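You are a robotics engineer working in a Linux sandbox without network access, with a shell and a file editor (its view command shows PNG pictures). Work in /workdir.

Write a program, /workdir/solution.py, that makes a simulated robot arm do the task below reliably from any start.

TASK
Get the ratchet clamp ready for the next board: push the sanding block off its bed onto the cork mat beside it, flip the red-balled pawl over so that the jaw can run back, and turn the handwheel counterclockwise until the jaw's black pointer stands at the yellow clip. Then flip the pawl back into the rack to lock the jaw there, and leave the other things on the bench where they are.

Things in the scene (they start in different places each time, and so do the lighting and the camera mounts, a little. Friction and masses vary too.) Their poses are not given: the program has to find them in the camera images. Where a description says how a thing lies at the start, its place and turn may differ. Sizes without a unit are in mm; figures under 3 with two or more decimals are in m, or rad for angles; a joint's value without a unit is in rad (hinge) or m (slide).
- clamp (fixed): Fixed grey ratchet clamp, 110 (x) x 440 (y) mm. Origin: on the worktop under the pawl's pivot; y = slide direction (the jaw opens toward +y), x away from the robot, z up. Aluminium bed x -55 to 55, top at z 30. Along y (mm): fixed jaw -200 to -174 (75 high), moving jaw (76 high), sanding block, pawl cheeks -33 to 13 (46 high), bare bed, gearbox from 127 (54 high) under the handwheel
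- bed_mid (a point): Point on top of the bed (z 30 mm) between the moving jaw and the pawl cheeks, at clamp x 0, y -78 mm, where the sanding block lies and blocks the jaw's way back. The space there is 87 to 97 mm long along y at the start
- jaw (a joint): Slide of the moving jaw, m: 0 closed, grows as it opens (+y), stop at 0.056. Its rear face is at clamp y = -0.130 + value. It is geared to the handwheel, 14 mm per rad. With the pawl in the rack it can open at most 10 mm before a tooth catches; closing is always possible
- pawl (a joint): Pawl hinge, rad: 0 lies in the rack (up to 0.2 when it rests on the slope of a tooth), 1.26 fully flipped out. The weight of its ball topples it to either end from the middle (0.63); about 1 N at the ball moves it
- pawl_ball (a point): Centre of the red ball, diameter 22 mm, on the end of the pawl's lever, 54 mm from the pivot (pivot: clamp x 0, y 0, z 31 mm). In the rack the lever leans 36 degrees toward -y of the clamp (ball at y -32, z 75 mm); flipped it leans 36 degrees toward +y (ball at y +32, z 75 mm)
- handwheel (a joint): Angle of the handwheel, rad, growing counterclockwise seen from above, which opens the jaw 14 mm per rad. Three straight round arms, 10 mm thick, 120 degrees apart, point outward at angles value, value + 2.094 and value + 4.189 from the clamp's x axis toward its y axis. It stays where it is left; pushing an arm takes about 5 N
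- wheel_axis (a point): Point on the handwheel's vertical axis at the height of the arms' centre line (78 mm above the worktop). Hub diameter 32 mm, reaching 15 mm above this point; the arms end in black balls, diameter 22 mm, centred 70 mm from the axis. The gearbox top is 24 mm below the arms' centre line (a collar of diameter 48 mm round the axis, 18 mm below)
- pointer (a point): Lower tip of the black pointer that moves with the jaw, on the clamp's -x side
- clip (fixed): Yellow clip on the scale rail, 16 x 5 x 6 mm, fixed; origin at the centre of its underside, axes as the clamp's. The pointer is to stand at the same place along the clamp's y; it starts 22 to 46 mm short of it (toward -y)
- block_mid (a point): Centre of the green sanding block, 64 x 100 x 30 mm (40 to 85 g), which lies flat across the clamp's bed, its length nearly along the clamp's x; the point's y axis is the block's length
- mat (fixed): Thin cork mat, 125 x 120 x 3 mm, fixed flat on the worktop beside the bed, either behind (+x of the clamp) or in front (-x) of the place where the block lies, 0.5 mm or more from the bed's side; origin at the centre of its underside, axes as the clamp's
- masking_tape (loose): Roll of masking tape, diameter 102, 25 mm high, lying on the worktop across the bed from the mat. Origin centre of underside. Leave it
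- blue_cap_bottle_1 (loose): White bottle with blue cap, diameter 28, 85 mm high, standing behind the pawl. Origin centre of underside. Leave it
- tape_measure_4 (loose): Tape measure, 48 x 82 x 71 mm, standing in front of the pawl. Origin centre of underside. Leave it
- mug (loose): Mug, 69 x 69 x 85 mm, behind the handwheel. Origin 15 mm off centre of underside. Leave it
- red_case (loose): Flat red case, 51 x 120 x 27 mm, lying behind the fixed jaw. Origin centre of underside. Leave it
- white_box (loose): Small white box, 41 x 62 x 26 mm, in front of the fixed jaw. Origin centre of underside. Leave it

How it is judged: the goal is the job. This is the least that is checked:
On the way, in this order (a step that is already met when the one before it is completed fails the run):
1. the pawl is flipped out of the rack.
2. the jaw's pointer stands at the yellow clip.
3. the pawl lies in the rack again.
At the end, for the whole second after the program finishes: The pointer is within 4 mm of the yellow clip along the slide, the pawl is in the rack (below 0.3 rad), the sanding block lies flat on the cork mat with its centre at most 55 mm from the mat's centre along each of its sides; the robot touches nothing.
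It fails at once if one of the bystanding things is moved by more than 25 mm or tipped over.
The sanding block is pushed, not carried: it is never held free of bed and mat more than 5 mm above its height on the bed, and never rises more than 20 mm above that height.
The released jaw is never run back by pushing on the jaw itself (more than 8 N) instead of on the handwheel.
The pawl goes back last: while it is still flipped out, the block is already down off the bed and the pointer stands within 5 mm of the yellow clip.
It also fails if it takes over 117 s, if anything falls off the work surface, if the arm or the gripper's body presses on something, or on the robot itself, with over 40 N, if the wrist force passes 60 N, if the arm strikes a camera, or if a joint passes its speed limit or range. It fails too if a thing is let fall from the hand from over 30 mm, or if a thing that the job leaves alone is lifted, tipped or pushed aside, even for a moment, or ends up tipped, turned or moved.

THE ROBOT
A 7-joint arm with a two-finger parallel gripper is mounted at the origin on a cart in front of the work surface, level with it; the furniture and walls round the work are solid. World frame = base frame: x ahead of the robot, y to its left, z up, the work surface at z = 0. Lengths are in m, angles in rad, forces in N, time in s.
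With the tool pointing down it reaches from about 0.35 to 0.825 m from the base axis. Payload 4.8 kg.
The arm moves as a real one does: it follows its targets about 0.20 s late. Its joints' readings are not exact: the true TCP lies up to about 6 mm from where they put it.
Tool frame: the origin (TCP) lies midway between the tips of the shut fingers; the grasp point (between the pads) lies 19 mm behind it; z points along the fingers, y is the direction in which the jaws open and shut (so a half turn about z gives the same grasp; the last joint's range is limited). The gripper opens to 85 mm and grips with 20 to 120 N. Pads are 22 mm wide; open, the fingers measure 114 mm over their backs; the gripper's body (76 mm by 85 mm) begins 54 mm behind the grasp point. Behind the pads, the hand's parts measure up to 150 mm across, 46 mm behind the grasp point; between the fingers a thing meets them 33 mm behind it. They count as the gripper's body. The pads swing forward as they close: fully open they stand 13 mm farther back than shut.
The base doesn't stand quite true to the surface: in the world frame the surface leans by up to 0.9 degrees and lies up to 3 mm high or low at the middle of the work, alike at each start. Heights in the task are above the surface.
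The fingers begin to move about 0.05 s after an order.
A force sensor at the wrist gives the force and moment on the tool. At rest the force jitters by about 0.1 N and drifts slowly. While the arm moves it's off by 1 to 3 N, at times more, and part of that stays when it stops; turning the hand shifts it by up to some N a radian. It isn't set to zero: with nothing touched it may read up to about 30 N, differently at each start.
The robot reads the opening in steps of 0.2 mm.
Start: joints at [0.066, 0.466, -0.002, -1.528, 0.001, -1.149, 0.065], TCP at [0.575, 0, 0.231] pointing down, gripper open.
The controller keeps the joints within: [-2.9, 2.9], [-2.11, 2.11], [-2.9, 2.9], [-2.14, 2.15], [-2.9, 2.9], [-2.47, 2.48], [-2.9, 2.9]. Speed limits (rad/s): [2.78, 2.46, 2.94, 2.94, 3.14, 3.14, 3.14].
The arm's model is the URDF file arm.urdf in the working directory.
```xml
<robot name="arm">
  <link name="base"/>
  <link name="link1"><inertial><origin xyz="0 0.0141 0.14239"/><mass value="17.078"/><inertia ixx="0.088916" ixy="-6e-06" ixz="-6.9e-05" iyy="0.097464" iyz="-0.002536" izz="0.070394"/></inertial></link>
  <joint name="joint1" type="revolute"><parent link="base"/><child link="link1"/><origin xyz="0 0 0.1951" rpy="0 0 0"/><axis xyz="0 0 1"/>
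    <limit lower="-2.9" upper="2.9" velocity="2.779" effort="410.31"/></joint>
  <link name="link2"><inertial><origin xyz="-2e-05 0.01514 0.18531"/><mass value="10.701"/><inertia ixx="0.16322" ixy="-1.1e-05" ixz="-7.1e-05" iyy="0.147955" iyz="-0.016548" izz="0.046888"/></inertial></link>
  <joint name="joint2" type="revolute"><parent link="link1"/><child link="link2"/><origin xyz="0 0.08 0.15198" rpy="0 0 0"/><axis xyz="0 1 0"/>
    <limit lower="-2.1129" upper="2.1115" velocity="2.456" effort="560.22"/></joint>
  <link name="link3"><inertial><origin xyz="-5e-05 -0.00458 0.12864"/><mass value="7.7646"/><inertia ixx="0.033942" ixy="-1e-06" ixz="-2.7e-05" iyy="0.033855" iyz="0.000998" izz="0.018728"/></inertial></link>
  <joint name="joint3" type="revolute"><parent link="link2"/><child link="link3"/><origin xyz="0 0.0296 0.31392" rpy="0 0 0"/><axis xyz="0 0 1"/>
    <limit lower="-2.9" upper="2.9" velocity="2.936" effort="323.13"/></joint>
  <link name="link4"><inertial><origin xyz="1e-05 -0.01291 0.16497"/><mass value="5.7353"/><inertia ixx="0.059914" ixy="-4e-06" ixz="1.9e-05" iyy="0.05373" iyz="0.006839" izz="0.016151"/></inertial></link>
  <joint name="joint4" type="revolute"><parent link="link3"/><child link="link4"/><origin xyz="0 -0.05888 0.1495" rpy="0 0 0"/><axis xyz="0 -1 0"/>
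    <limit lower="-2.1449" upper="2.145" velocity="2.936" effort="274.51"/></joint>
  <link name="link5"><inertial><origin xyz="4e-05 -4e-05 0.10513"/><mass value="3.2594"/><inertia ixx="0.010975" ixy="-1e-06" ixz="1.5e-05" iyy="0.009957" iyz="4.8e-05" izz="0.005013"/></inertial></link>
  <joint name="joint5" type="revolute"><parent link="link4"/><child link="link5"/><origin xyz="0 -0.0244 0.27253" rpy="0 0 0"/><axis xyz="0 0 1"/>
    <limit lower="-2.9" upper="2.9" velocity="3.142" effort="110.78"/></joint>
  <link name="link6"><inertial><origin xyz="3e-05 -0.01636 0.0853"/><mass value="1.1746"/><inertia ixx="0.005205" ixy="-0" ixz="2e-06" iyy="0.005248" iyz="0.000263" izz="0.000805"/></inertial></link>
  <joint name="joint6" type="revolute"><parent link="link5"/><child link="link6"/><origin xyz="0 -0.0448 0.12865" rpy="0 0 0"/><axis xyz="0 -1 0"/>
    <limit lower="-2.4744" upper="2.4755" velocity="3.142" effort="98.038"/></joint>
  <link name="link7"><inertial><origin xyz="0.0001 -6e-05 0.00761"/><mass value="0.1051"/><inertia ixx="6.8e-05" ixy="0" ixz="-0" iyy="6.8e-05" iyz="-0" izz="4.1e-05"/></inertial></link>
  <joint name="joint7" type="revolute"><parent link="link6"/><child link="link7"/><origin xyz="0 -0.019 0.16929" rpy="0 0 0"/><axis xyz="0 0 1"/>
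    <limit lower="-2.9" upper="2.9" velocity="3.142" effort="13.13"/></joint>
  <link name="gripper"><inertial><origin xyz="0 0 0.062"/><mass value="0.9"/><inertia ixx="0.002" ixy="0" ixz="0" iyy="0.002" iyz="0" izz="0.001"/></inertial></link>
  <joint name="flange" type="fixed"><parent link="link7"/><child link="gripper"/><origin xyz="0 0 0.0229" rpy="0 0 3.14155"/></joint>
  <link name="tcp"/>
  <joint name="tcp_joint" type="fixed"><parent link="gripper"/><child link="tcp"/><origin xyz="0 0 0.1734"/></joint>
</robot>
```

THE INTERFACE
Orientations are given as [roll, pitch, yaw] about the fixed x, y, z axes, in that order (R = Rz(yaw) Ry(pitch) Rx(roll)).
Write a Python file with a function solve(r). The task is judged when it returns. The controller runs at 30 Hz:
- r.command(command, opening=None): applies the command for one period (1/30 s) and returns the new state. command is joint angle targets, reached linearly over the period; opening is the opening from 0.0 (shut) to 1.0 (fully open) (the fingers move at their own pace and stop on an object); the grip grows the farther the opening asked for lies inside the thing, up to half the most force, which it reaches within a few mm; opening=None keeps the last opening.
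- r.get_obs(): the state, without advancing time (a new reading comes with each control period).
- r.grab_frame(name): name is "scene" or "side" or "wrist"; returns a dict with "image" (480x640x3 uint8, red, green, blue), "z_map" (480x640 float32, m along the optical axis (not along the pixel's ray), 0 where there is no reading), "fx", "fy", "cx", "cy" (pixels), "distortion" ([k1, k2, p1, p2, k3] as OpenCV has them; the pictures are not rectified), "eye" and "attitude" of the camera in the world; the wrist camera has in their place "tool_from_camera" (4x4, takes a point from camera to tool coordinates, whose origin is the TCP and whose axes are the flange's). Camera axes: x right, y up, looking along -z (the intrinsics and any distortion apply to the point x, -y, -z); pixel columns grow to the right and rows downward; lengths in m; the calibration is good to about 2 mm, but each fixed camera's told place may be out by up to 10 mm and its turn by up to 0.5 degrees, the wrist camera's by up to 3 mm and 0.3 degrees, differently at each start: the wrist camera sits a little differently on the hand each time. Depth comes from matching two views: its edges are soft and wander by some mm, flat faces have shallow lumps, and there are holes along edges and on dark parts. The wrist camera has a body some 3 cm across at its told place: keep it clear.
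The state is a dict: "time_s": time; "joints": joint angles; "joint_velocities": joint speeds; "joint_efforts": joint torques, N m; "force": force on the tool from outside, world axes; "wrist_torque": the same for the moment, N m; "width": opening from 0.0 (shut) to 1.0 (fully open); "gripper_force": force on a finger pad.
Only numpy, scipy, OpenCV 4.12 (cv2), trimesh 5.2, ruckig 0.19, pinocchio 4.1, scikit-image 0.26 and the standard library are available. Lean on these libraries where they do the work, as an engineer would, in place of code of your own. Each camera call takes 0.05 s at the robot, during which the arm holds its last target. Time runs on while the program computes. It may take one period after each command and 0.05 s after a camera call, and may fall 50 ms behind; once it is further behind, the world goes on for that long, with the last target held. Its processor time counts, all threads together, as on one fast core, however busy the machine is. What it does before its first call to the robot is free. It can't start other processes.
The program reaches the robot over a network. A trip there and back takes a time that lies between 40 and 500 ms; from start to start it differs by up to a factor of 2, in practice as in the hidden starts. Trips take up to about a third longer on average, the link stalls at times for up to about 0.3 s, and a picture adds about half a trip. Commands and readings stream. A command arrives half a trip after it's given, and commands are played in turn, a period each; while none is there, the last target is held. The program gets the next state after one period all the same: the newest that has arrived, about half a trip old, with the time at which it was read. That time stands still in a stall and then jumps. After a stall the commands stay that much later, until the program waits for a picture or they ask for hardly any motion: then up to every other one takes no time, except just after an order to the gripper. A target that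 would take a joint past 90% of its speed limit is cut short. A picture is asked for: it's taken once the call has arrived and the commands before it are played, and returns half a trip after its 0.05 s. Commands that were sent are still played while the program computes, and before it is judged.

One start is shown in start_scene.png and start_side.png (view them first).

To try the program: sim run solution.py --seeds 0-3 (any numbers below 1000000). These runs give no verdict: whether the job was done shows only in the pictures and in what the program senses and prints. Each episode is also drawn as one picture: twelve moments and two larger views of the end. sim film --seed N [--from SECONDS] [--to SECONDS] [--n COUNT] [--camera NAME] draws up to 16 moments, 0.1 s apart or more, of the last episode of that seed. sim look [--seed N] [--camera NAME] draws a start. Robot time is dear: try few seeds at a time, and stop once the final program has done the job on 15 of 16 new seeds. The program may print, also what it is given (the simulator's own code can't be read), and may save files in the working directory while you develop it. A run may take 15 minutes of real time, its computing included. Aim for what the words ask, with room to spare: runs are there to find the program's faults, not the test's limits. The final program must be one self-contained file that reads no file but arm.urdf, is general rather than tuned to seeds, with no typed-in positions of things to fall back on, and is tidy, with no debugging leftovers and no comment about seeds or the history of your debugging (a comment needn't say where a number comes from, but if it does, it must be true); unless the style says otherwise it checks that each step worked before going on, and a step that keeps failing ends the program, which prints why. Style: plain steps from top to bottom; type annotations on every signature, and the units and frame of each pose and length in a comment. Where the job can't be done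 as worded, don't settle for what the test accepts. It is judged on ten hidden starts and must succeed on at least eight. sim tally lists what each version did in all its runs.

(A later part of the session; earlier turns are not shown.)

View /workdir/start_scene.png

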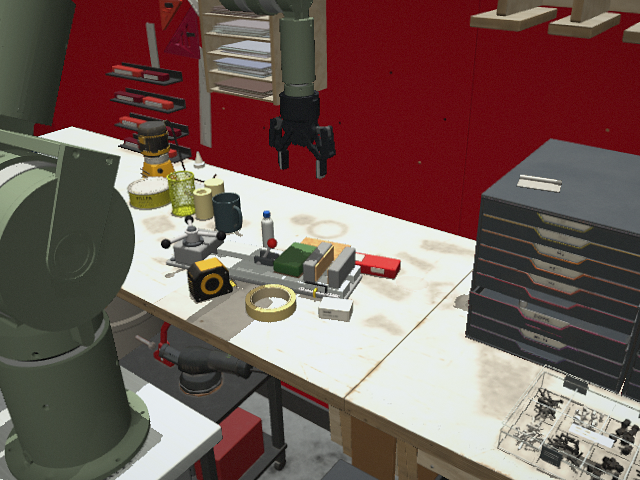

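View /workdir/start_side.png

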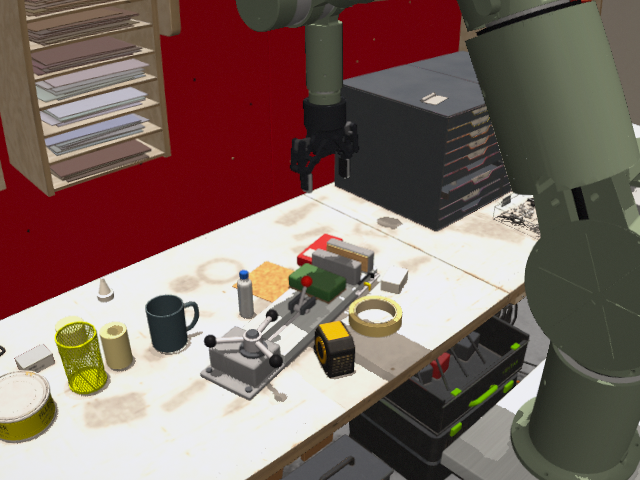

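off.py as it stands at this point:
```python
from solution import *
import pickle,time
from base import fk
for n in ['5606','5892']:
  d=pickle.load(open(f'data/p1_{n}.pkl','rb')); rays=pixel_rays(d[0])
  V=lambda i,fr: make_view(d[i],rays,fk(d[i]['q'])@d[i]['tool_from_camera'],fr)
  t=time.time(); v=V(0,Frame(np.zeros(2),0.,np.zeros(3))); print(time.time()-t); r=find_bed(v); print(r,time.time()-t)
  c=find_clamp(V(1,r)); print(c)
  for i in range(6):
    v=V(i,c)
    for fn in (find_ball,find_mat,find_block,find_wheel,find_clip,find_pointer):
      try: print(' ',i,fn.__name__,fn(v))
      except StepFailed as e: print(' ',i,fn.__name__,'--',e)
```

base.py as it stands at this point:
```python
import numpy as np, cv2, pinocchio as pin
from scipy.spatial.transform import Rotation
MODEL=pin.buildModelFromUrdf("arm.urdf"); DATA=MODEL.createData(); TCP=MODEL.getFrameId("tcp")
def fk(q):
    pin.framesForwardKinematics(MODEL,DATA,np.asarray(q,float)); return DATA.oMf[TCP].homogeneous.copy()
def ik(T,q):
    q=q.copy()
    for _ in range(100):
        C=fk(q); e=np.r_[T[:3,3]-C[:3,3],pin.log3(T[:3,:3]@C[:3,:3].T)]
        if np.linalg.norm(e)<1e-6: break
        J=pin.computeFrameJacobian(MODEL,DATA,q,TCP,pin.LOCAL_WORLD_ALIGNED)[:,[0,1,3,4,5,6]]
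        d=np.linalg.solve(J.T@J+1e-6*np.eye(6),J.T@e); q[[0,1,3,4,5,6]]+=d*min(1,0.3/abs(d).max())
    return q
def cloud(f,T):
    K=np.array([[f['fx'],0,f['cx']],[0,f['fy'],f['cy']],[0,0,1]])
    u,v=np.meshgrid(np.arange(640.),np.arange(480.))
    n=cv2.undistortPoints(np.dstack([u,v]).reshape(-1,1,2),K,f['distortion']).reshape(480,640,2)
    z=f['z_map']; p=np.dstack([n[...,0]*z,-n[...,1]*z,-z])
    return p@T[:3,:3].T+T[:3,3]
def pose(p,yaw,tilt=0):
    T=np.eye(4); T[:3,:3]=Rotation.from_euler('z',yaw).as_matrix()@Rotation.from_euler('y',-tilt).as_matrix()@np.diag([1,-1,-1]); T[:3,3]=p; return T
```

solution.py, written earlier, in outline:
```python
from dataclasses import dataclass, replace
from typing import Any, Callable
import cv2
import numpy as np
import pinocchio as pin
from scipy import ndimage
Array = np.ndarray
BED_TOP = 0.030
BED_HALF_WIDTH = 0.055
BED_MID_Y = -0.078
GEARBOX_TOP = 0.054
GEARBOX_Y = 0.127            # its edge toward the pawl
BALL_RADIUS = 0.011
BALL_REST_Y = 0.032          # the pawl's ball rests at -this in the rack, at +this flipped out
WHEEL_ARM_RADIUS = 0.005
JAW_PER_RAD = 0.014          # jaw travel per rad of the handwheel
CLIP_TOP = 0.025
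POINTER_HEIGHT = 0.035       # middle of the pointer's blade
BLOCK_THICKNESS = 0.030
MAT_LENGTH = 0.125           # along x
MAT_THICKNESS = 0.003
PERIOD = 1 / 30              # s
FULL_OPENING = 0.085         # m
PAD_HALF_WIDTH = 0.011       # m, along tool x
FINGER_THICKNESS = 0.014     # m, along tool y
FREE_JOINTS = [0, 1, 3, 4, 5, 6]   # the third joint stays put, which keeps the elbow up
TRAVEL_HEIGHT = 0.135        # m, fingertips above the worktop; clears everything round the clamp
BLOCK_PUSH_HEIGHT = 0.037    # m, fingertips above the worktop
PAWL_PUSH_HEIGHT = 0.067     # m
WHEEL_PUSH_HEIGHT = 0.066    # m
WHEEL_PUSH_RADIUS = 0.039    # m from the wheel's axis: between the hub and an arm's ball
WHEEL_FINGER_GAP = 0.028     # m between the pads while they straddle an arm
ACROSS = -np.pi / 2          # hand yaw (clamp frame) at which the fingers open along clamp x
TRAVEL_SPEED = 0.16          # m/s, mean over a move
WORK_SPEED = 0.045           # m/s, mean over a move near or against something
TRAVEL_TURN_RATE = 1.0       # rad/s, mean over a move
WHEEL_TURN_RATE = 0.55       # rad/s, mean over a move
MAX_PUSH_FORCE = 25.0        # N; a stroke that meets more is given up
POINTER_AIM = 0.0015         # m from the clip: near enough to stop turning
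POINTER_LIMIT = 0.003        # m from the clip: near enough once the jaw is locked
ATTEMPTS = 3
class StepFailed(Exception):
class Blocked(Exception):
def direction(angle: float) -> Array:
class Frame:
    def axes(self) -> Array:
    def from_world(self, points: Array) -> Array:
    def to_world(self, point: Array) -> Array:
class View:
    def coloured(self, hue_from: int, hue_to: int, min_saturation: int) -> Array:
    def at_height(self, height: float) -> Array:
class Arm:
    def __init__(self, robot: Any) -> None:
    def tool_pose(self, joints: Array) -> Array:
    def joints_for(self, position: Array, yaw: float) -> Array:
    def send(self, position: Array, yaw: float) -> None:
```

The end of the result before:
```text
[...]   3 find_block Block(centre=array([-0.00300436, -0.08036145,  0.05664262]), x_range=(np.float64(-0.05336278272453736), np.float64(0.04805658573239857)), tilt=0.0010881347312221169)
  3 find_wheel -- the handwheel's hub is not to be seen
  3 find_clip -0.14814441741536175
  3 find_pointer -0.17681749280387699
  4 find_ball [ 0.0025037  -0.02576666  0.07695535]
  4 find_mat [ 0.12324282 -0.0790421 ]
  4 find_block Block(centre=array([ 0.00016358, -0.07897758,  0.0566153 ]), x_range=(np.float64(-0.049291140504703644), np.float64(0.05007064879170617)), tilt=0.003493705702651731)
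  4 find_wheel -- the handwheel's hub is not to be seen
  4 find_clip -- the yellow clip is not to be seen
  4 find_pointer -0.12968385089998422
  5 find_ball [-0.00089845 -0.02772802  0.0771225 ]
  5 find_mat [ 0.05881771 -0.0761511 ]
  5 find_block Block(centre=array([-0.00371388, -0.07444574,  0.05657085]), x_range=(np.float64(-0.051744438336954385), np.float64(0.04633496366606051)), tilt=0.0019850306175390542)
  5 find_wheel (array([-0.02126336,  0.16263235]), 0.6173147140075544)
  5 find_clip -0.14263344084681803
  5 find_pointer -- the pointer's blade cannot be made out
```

```bash
cd /workdir; cat >> off.py <<'E'
  print('HH')
  for i in (1,2,4):
    p=V(i,c).points; x,y,z=np.moveaxis(p,-1,0)
    for nm,b in dict(bed=(.02,.045,.02,.06),gear=(.02,.04,.135,.145),fj=(-.03,.03,-.195,-.185),mj=(-.03,.03,-.14,-.13),matf=(-.16,-.08,-.11,-.05),matb=(.08,.12,-.11,-.05)).items():
      m=between(x,b[0],b[1])&between(y,b[2],b[3]); print('HH',i,nm,m.sum() and np.median(z[m]).round(4),end='; ')
    print()
E
python off.py | grep HH
cat > mkdev.sh <<'E'
cat solution.py > dev.py
cat >> dev.py <<'F'

import pickle
_solve=solve
class Rec:
    def __init__(s,r): s.r=r; s.frames=[]; s.log=[]
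    def command(s,q,o=None):
        st=s.r.command(q,o); s.log.append((np.array(q),st)); return st
    def get_obs(s):
        o=s.r.get_obs()
        if s.frames and 'q' not in s.frames[-1]: s.frames[-1]['q']=o['joints']; s.frames[-1]['t']=o['time_s']
        return o
    def grab_frame(s,n):
        f=s.r.grab_frame(n); s.frames.append(f); return f
def solve(r):
    rec=Rec(r)
    try: _solve(rec)
    finally:
        name='data/r_%.3f.pkl'%rec.frames[0]['cx']; print(name,[round(f['t'],1) for f in rec.frames])
        pickle.dump((rec.frames,rec.log),open(name,'wb'))
F
E
sh mkdev.sh; sim run dev.py --seeds 0-1
```

```text
HH
HH 1 bed 0.029; HH 1 gear 0.0531; HH 1 fj 0.074; HH 1 mj 0.0746; HH 1 matf 0.0026; HH 1 matb 0.0006; 
HH 2 bed 0.1114; HH 2 gear 0; HH 2 fj 0.0736; HH 2 mj 0.0746; HH 2 matf 0.2059; HH 2 matb 0.0023; 
HH 4 bed 0.2227; HH 4 gear 0; HH 4 fj 0; HH 4 mj 0; HH 4 matf 0.0014; HH 4 matb 0.0005; 
HH
HH 1 bed 0.0289; HH 1 gear 0.0526; HH 1 fj 0.0739; HH 1 mj 0.075; HH 1 matf 0.0075; HH 1 matb 0.0018; 
HH 2 bed 0.0287; HH 2 gear 0; HH 2 fj 0.0734; HH 2 mj 0.0744; HH 2 matf 0.2096; HH 2 matb 0.0013; 
HH 4 bed 0.2133; HH 4 gear 0.112; HH 4 fj 0; HH 4 mj 0; HH 4 matf 0.0004; HH 4 matb 0.0015; 
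seed 0: ran (78.42 s, 1.02 s of it while the program computed)
  peaks (forces smoothed over 0.04 s; joint_speed as a share of its limit): {'wrist_N': 34.06, 'joint_speed': 0.43}
  printed:
    block [7. 8.] mm from the mat's centre, top 30 mm high, tilt 0.1 deg
    pushing the pawl: the hand met 27 N
    pawl out: ball at y 33 mm
    pointer 40.6 mm short of the clip
    pointer 2.7 mm short of the clip
    pointer 0.6 mm short of the clip
    pushing the pawl: the hand met 40 N
    pawl in: ball at y -30 mm
    pointer 0.6 mm short of the clip
    done: the block is on the mat and the jaw is locked at the clip
    data/r_314.552.pkl [0.4, 2.8, 5.8, 17.0, 19.1, 27.5, 29.9, 33.0, 50.1, 53.0, 63.5, 66.1, 74.6, 76.8]
seed 1: ran (57.2 s, 0.88 s of it while the program computed)
  peaks (forces smoothed over 0.04 s; joint_speed as a share of its limit): {'wrist_N': 8.02, 'joint_speed': 0.4}
  printed:
    block [-10.   0.] mm from the mat's centre, top 30 mm high, tilt 0.1 deg
    pawl out: ball at y 30 mm
    pointer 28.3 mm short of the clip
    pointer 2.0 mm short of the clip
    stopped: the pointer's blade cannot be made out
    data/r_314.552.pkl [0.3, 2.3, 5.2, 15.7, 17.7, 25.3, 27.3, 30.2, 44.0, 46.8, 55.7]
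seed 0 drawn, picture: /workdir/pics/film_5_0.png
seed 1 drawn, picture: /workdir/pics/film_5_1.png
2 run
```

View /workdir/pics/film_5_0.png

```bash
cd /workdir; sed -i "s/name='data\/r_%.3f.pkl'%rec.frames\[0\]\['cx'\]/name='data\/r_%d.pkl'%(rec.frames[0]['image'].astype(int).sum()%100000)/" mkdev.sh; sim film --seed 0 --from 21 --to 26 --n 12 --camera side; python -c "
import pickle,cv2,numpy as np
fr,log=pickle.load(open('data/r_314.552.pkl','rb'))
im=[cv2.resize(fr[i]['image'][60:200,250:370,::-1],None,fx=5,fy=5,interpolation=0) for i in (6,8,10)]
cv2.imwrite('m.png',np.hstack(im))"
```

View /workdir/m.png

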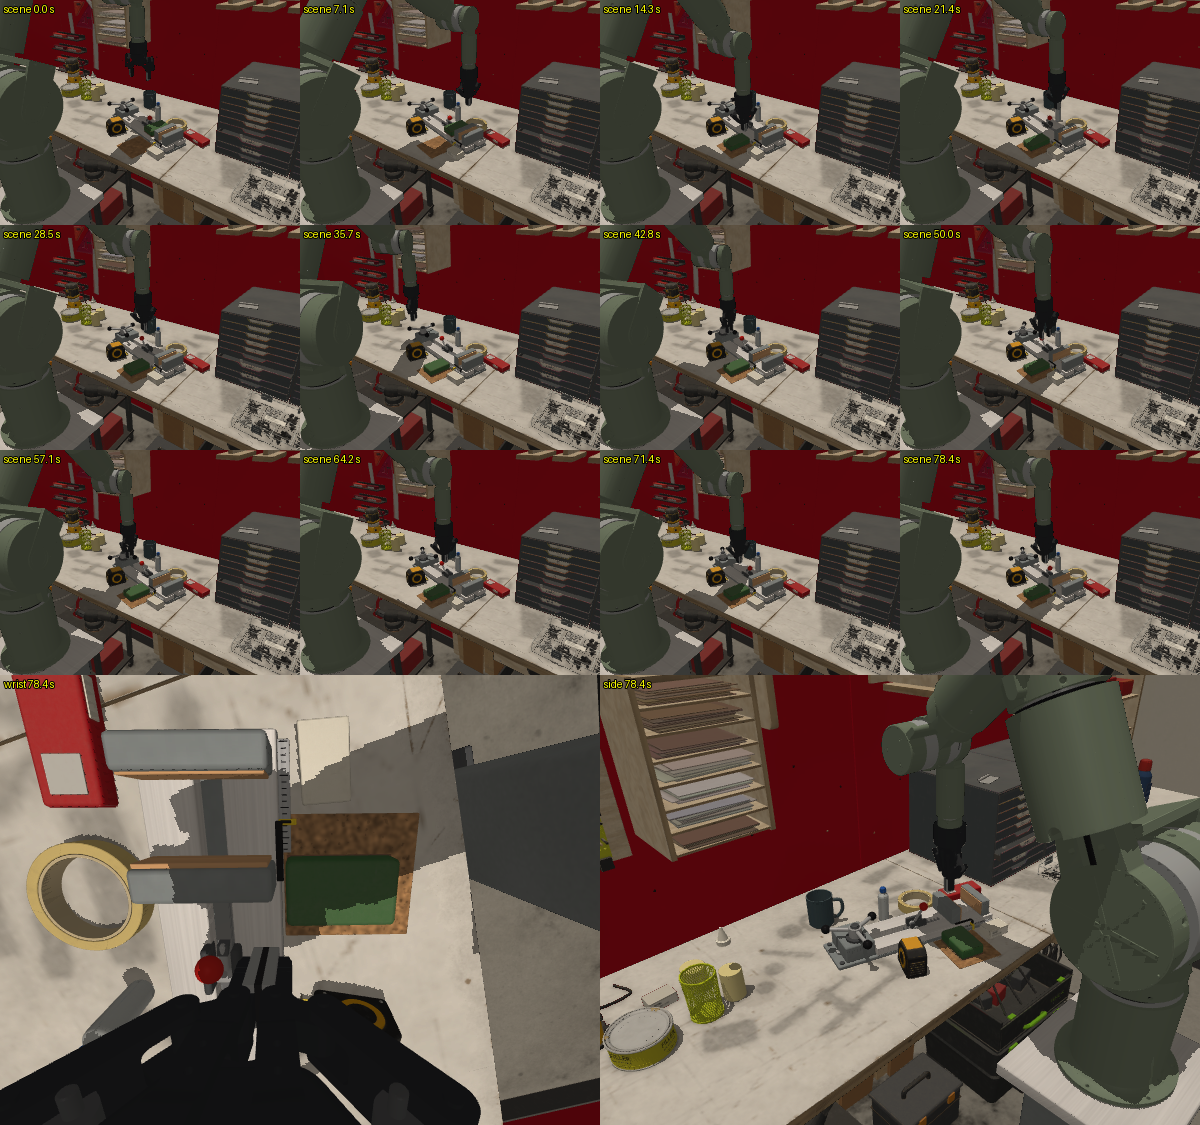

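```text
picture: /workdir/pics/part_0_0.png
```

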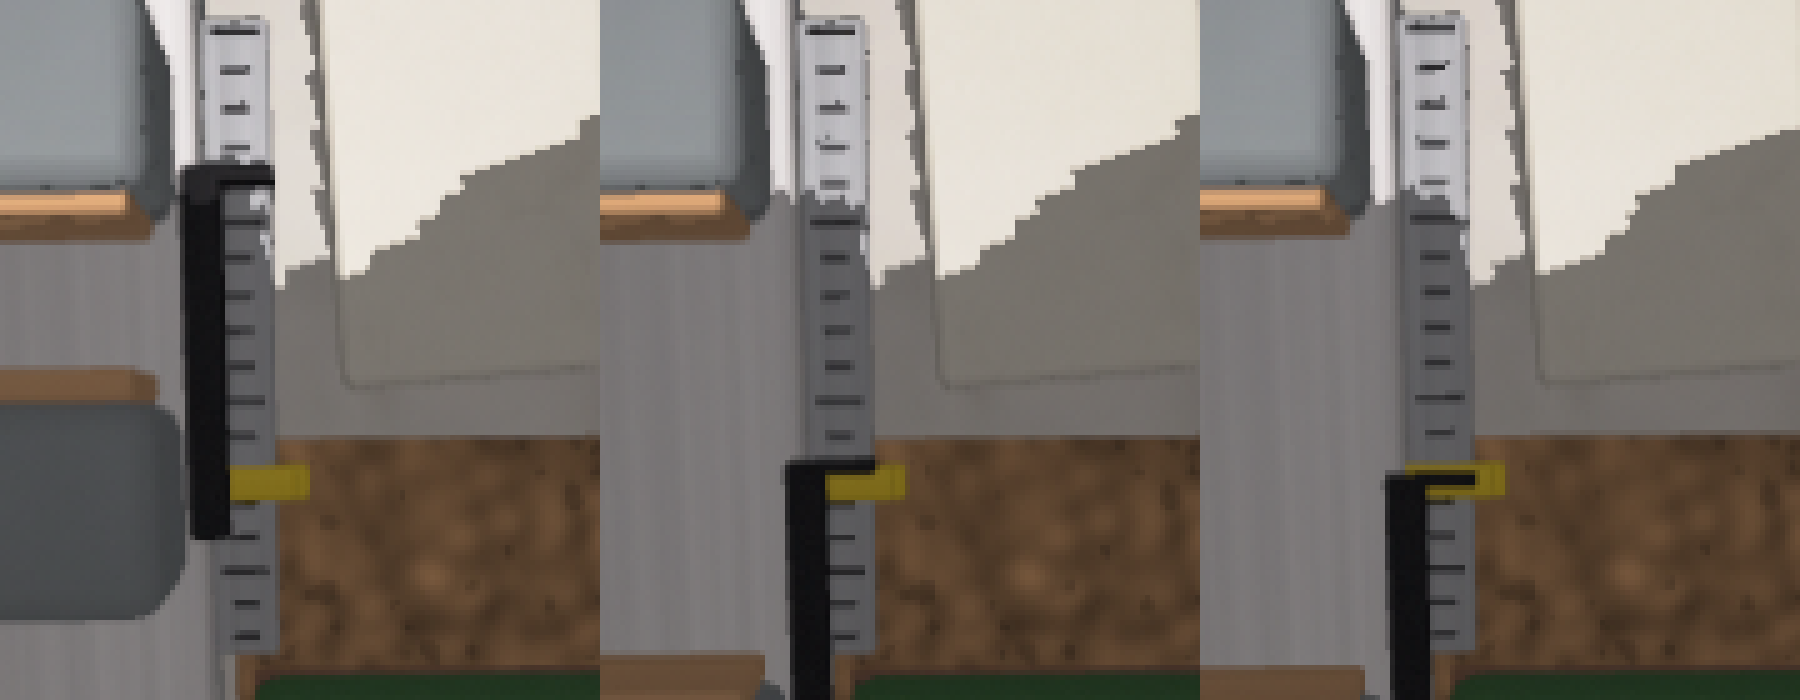

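View /workdir/pics/part_0_0.png

```bash
cd /workdir; cat > lg.py <<'E'
from solution import *
from base import fk
import pickle,sys
def load(n):
    d,log=pickle.load(open(n,'rb')); rays=pixel_rays(d[0])
    V=lambda i,fr: make_view(d[i],rays,fk(d[i]['q'])@d[i]['tool_from_camera'],fr)
    c=find_clamp(V(1,find_bed(V(0,Frame(np.zeros(2),0.,np.zeros(3))))))
    return d,log,V,c
if __name__=='__main__':
    d,log,V,c=load(sys.argv[1]); t0,t1,k=map(float,sys.argv[2:5]); F0=None
    for q,s in log[::int(k)]:
        if t0<s['time_s']<t1:
            if F0 is None: F0=s['force']
            F=s['force']-F0
            print('%.2f'%s['time_s'],(c.from_world(fk(q)[:3,3])*1e3).round(1),(c.from_world(fk(s['joints'])[:3,3])*1e3).round(1),np.r_[c.axes()@F[:2],F[2]].round(1),round(s['width']*85,1))
E
python lg.py data/r_314.552.pkl 22 26 3;echo; python lg.py data/r_314.552.pkl 69.5 73 3; echo;  python lg.py data/r_314.552.pkl 36 46 10;echo;  python lg.py data/r_314.552.pkl 9 15 6
```

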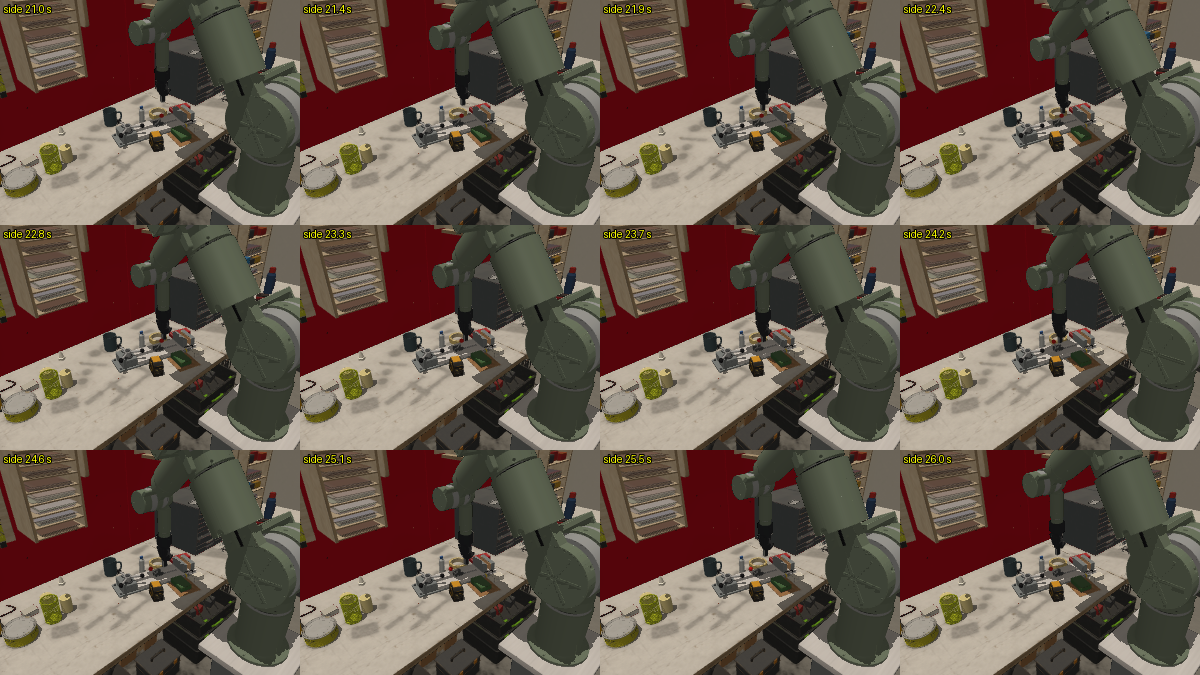

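```text
22.07 [ 26.4 -55.1  66.7] [ 28.9 -55.4  76.5] [0. 0. 0.] 0.0
22.15 [ 21.4 -55.1  66.7] [ 28.8 -55.4  73.2] [-0.4  0.1 -1. ] 0.0
22.15 [ 15.3 -55.1  66.7] [ 28.8 -55.4  73.2] [-0.4  0.1 -1. ] 0.0
22.38 [  9.  -55.1  66.6] [ 29.2 -55.4  68. ] [-0.4  0.6 -0.4] 0.0
22.49 [  3.5 -55.1  66.6] [ 28.7 -55.5  67. ] [-0.4  0.2 -0.4] 0.0
22.58 [ -0.  -55.1  66.6] [ 28.4 -55.5  66.7] [-0.2  0.2 -0.4] 0.0
22.68 [ -0.8 -54.9  66.6] [ 27.4 -55.7  65.8] [ 0.  -0.2 -0.3] 0.0
22.80 [ -0.8 -53.1  66.6] [ 22.  -56.9  63.1] [-0.3  0.6 -1. ] 0.0
22.88 [ -0.8 -49.4  66.5] [ 16.7 -57.7  62.4] [-0.2  0.5 -0.7] 0.0
22.98 [ -0.8 -44.3  66.5] [ 11.4 -57.6  63.8] [-0.9 -0.5 -0.8] 0.0
23.06 [ -0.8 -38.2  66.5] [  7.5 -56.6  66. ] [-0.7 -0.6 -0. ] 0.0
23.16 [ -0.8 -31.7  66.4] [  3.6 -55.5  68.1] [-0.9  0.3 -0.6] 0.0
23.25 [ -0.8 -25.   66.4] [  1.1 -54.9  68.6] [-0.8  0.1 -0.1] 0.0
23.39 [ -0.8 -18.7  66.4] [  0.2 -53.8  68.3] [  1.2 -11.6  11.1] 0.0
23.49 [ -0.8 -18.7  66.4] [ -0.2 -52.   68.2] [-1.1  0.8 -1.1] 0.0
23.57 [ -0.8 -25.   66.4] [ -0.7 -48.9  68.2] [ 0.6 -2.5  1.4] 0.0
23.69 [ -0.8 -31.7  66.4] [ -2.  -41.8  67.8] [-1.2 -1.8  0.9] 0.0
23.77 [ -0.8 -38.2  66.5] [ -3.1 -36.5  66.7] [-0.7 -0.2  0.4] 0.0
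23.90 [ -0.8 -44.3  66.5] [ -2.4 -28.   66. ] [-0.4  0.1 -0.7] 0.0
23.98 [ -0.8 -49.4  66.5] [ -1.4 -22.5  65.8] [-0.   0.2 -0.4] 0.0
24.06 [ -0.8 -53.1  66.6] [ -1.  -20.   65.6] [-0.1  0.7 -1.1] 0.0
24.06 [ -0.8 -54.9  66.6] [ -1.  -20.   65.6] [-0.1  0.7 -1.1] 0.0
24.30 [ -0.8 -54.9  69.1] [  0.6 -28.1  65.7] [-0.2  0.1 -0.7] 0.0
24.40 [ -0.8 -54.9  75.8] [  1.1 -36.1  65.6] [-0.3  0.  -0.5] 0.0
24.49 [ -0.8 -54.9  85.5] [ -0.9 -43.1  65.3] [-1.2 -0.6 -0.7] 0.0
24.57 [ -0.8 -54.9  96.8] [ -1.4 -46.9  65.5] [-0.2  0.5 -0. ] 0.0
24.70 [ -0.8 -54.9 108.6] [ -0.9 -51.3  66.8] [-1.   0.  -0.6] 0.0
24.80 [ -0.8 -54.9 119.6] [ -0.6 -53.7  67.2] [-0.9  0.2 -0.5] 0.0
24.90 [ -0.8 -54.9 128.4] [ -0.3 -54.7  67.9] [-0.7  0.  -0.8] 0.0
24.94 [ -0.8 -54.9 133.8] [  0.1 -54.7  68.7] [-0.2  0.3 -1.2] 0.0
25.10 [ -0.6 -54.2 135. ] [ -4.4 -55.3  77.4] [-0.6  0.2 -1.3] 0.0
25.17 [  1.7 -44.1 135. ] [ -6.2 -55.5  83.7] [-0.7 -0.4 -1. ] 0.0
25.29 [  5.9 -25.8 135. ] [ -3.8 -55.  100.2] [-0.2 -0.  -0.4] 0.0
25.38 [ 10.9  -3.8 135. ] [ -1.2 -54.4 111.5] [-0.3 -0.3  0.1] 0.0
25.48 [ 15.8  17.5 135. ] [  0.  -54.1 123.4] [-0.2  0.2 -0. ] 0.0
25.57 [ 19.4  33.6 135. ] [  0.  -54.1 129.7] [ 0.1 -0.3 -0.7] 0.0
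25.69 [ 20.9  39.9 135. ] [-1.000e-01 -5.410e+01  1.343e+02] [-0.8 -0.2  0. ] 0.0
25.77 [ 20.9  39.9 135. ] [  0.6 -52.9 135.8] [-1.  -0.8 -0.2] 0.0
25.78 [ 20.9  39.9 135. ] [  0.8 -52.4 136. ] [-0.8 -0.8 -0.5] 0.0
25.97 [ 20.9  39.9 135. ] [  8.3 -24.5 138.7] [-0.8 -0.6  0.5] 0.0

69.53 [-1.3 59.3 65.9] [20.5 58.9 61.9] [0. 0. 0.] 0.0
69.66 [-1.3 57.6 66. ] [13.2 58.7 62.4] [0.6 0.  0.3] 0.0
69.74 [-1.3 54.2 66. ] [ 8.9 59.1 64.5] [0.6 0.  0.3] 0.0
69.84 [-1.3 49.4 66. ] [ 4.6 59.6 67. ] [0.5 0.2 0.5] 0.0
69.95 [-1.3 43.6 66. ] [ 1.1 59.8 68.1] [-0.1  0.7  0.9] 0.0
70.07 [-1.3 37.2 66.1] [-0.6 59.2 67.4] [0.3 0.5 0.3] 0.0
70.16 [-1.3 30.5 66.1] [-1.4 58.8 66.7] [0.2 1.2 0.4] 0.0
70.19 [-1.3 24.  66.1] [-1.7 58.3 66.4] [0.7 0.3 0.8] 0.0
70.33 [-1.3 17.9 66.2] [-2.5 52.1 64.8] [-0.3  0.8  1. ] 0.0
70.46 [-1.3 17.9 66.2] [-1.8 45.1 64.9] [0.1 2.5 1.9] 0.0
70.54 [-1.3 24.  66.1] [-2.1 39.1 64.9] [0.5 2.  1.9] 0.0
70.65 [-1.3 30.5 66.1] [-2.2 31.1 65.1] [-0.1  0.7  0.7] 0.0
70.72 [-1.3 37.2 66.1] [-1.9 26.5 65.4] [-0.5  0.3  0.5] 0.0
70.86 [-1.3 43.6 66. ] [-1.6 19.3 66.1] [ 0.2 -0.6  0.6] 0.0
70.96 [-1.3 49.4 66. ] [-1.6 19.1 66.2] [ 0.3 -0.6  0.6] 0.0
71.03 [-1.3 54.2 66. ] [-2.1 20.9 66.2] [ 0.6 -0.4  0.4] 0.0
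71.17 [-1.3 57.6 66. ] [-2.7 29.8 66.7] [-0.2  0.1  0.2] 0.0
71.26 [-1.3 59.3 65.9] [-1.6 37.7 67.6] [-0.2 -0.2  0.8] 0.0
71.35 [-1.3 59.3 68.5] [-0.8 44.7 67.3] [-0.1  1.3  0.6] 0.0
71.46 [-1.3 59.3 75.3] [-1.4 50.5 65.9] [0.3 0.7 0.7] 0.0
71.55 [-1.3 59.3 85. ] [-1.8 54.1 65.1] [0.  0.4 0.4] 0.0
71.65 [-1.3 59.3 96.5] [-1.8 57.2 65.1] [0.2 0.4 0.2] 0.0
71.77 [ -1.3  59.3 108.4] [-2.  58.8 65.7] [0.4 0.2 0.6] 0.0
71.87 [ -1.3  59.3 119.4] [-3.5 58.3 66.8] [ 0.3 -0.3  0.2] 0.0
71.92 [ -1.3  59.3 128.3] [-4.1 58.1 69.2] [-0.1  0.1  0.2] 0.0
72.05 [ -1.3  59.3 133.8] [-3.5 58.3 80.9] [-0.1 -0.4  1.2] 0.0
72.17 [ -1.1  59.2 135. ] [-1.6 59.2 97.3] [-0.1  0.3  0.5] 0.0
72.26 [  1.3  57.1 135. ] [ -0.3  59.7 110.3] [0.3 0.8 1. ] 0.0
72.34 [  5.5  53.4 135. ] [1.000e-01 5.990e+01 1.202e+02] [ 1.  -0.2  0.7] 0.0
72.41 [ 10.7  48.9 135. ] [1.000e-01 5.990e+01 1.263e+02] [ 0.5 -0.4 -0.1] 0.0
72.49 [ 15.6  44.5 135. ] [-1.000e-01  5.990e+01  1.316e+02] [0.4 0.1 0.8] 0.0
72.64 [ 19.4  41.2 135. ] [ -0.5  59.7 134.7] [-0.1  0.1  0.8] 0.0
72.72 [ 20.9  39.9 135. ] [1.000e-01 5.960e+01 1.356e+02] [-0.3  0.2  0.9] 0.0
72.81 [ 20.9  39.9 135. ] [  3.2  58.6 137.3] [0.  0.3 0.6] 0.0
72.93 [ 20.9  39.9 135. ] [  9.8  52.8 137.8] [-0.2  0.1  0.2] 0.0

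36.21 [-49.5 194.6  65.6] [-49.6 194.5  89.9] [0. 0. 0.] 27.9
36.52 [-49.8 194.3  63.4] [-49.7 194.4  72.2] [0.9 0.5 0.2] 27.9
36.86 [-52.1 191.9  63.4] [-50.  194.8  63.5] [0.  0.5 0.5] 27.9
37.20 [-55.8 186.9  63.4] [-51.9 193.4  61.7] [ 0.5 -0.2  0.5] 27.9
37.51 [-59.6 179.3  63.4] [-55.5 190.7  61.2] [ 0.2  0.3 -0.2] 27.9
37.86 [-62.1 169.   63.4] [-59.1 186.   62. ] [ 2.5  3.3 -1.1] 27.9
38.17 [-61.6 157.7  63.4] [-62.3 178.7  62. ] [-1.3  6.5  1.3] 28.1
38.47 [-58.2 148.1  63.5] [-64.3 169.1  62. ] [-4.1  7.2  0.7] 28.1
38.81 [-52.  139.2  63.5] [-63.5 157.7  62. ] [-5.8  6.5  0.5] 28.1
39.19 [-43.6 132.3  63.6] [-59.  146.7  62. ] [-8.5  5.1 -0.6] 28.1
39.50 [-33.8 128.   63.7] [-54.4 138.6  62.1] [-4.2  5.4 -3.3] 28.1
39.88 [-23.8 126.4  63.7] [-45.3 131.   63.5] [-8.2  1.9 -2.4] 28.1
40.16 [-14.5 127.2  63.7] [-37.1 127.8  63.2] [-9.8 -0.2  0.5] 28.1
40.51 [ -6.8 129.6  63.8] [-26.8 126.5  63.1] [-9.  -2.9  0.1] 28.1
40.87 [ -1.1 132.6  63.8] [-17.3 127.8  63. ] [-9.4 -4.3  0. ] 28.1
41.18 [  2.7 135.3  63.8] [-10.4 130.3  63. ] [-8.  -6.1 -0.2] 28.1
41.52 [  4.4 136.8  63.8] [ -4.9 133.3  63. ] [-7.4 -6.9 -0.9] 28.1
41.83 [  4.6 136.9  63.8] [ -1.6 135.2  63.1] [-6.6 -7.7 -1.2] 28.1
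42.20 [  4.6 136.9  63.8] [1.000e-01 1.362e+02 6.310e+01] [-5.7 -7.  -2. ] 28.1
42.49 [  4.6 136.9  63.8] [  0.2 136.2  63.1] [-5.9 -7.2 -2.2] 28.1
42.83 [  4.6 136.9  63.8] [  0.2 136.2  63.1] [-5.8 -7.3 -2.4] 28.1
43.13 [  4.6 136.9  63.8] [  0.2 136.2  63.1] [-5.9 -7.2 -2.2] 28.1
43.49 [  4.6 136.9  63.8] [  0.2 136.2  63.1] [-5.9 -7.1 -2.3] 28.1
43.88 [  2.7 135.9  63.8] [  0.2 136.2  63.1] [-5.9 -7.2 -2.3] 28.1
44.21 [ -2.7 132.8  63.8] [  0.2 136.2  63.1] [-6.1 -7.2 -2.4] 28.1
44.53 [ -3.2 132.5  75.7] [ -0.6 135.9  62.7] [-2.8 -0.4  0.3] 27.9
44.87 [ -3.2 132.5 112.9] [ -3.9 134.   64.3] [-2.7 -1.  -0.1] 27.9
45.20 [ -3.2 132.5 135. ] [ -7.8 130.4  84. ] [-3.  -1.5  0. ] 27.9
45.51 [ -4.4 127.7 135. ] [ -2.7 133.3 122.8] [-2.6 -1.3  0.6] 27.9
45.84 [ -7.4 114.4 135. ] [ -3.4 132.8 134.5] [-2.8 -0.6  0.4] 27.9

9.13 [ 77.4 -77.2  52.2] [ 77.4 -77.3  82.7] [0. 0. 0.] 0.0
9.32 [ 77.4 -77.2  43.8] [ 77.2 -77.3  70.1] [ 0.1  0.4 -0.4] 0.0
9.49 [ 77.4 -77.2  38.7] [ 77.4 -77.3  61.2] [-0.3 -0.  -0.5] 0.0
9.72 [ 77.2 -77.2  37.7] [ 77.5 -77.3  50.1] [-0.4 -0.3 -0.8] 0.0
9.93 [ 74.6 -77.2  37.7] [ 77.2 -77.3  41.6] [-0.6 -0.  -0.3] 0.0
10.14 [ 69.2 -77.2  37.6] [ 77.2 -77.3  38.1] [-0.2  0.5 -0.4] 0.0
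10.32 [ 61.5 -77.3  37.6] [ 76.1 -77.5  37. ] [ 0.2 -0.2 -0.2] 0.0
10.54 [ 51.8 -77.3  37.5] [ 69.9 -78.5  33.8] [ 0.2  0.  -0.5] 0.0
10.74 [ 40.6 -77.4  37.5] [ 64.6 -78.9  36.4] [ 0.3 -0.1 -0.2] 0.0
10.93 [ 28.3 -77.5  37.4] [ 57.2 -78.4  38.4] [ 0.3 -0.3 -1. ] 0.0
11.13 [ 15.2 -77.5  37.3] [ 46.1 -77.4  37.5] [-0.2 -0.4 -0.2] 0.0
11.32 [  1.8 -77.6  37.3] [ 35.8 -77.2  37.3] [-0.5 -0.5 -0.6] -0.0
11.47 [-11.4 -77.7  37.2] [ 26.4 -77.3  37.3] [ 0.2  0.1 -1.5] 0.0
11.72 [-24.2 -77.8  37.1] [ 10.7 -77.3  37.5] [ 0.5 -0.3 -0.1] 0.0
11.93 [-36.  -77.8  37. ] [ -3.3 -77.4  37.3] [ 0.6 -0.1 -0.2] 0.0
12.14 [-46.5 -77.9  37. ] [-17.5 -77.5  37.1] [ 0.3 -0.  -0.8] 0.0
12.34 [-55.3 -77.9  36.9] [-29.8 -77.6  37.1] [-0.3  0.5 -0.1] 0.0
12.54 [-61.9 -78.   36.9] [-41.  -77.7  37. ] [ 0.1  0.6 -0.3] 0.0
12.73 [-65.9 -78.   36.9] [-50.4 -77.8  36.9] [-0.3 -0.1 -0.2] 0.0
12.93 [-66.9 -78.   36.9] [-58.2 -77.8  36.9] [-0.  -0.2 -0.4] 0.0
13.09 [-64.5 -78.   38.1] [-62.8 -77.8  36.9] [ 0.1  0.4 -0.3] 0.0
13.33 [-60.9 -78.   39.9] [-66.6 -77.9  36.9] [-0.5 -0.3 -0.5] 0.0
13.52 [-59.  -78.   40.9] [-66.7 -77.9  36.9] [-0.5 -0.1 -0.3] 0.0
13.73 [-59.  -78.   47.9] [-67.1 -77.9  37.5] [-0.7  0.1 -0.5] 0.0
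13.90 [-59.  -78.   65.3] [-60.8 -76.7  40.6] [-0.6  0.1 -0. ] 0.0
14.14 [-59. -78.  88.] [-61.1 -76.7  42.7] [-0.4  0.5 -1.1] 0.0
14.30 [-59.  -78.  110.6] [-61.4 -77.7  52.2] [-0.3  0.3 -0.7] 0.0
14.53 [-59. -78. 128.] [-58.3 -77.9  78.9] [-0.1  0.4  0.1] 0.0
14.72 [-59. -78. 135.] [-58.  -77.9  99.2] [-0.3 -0.3 -0.4] 0.0
14.93 [-53.8 -66.2 135. ] [-58.8 -78.  118.2] [ 0.  -0.4 -1. ] 0.0
```

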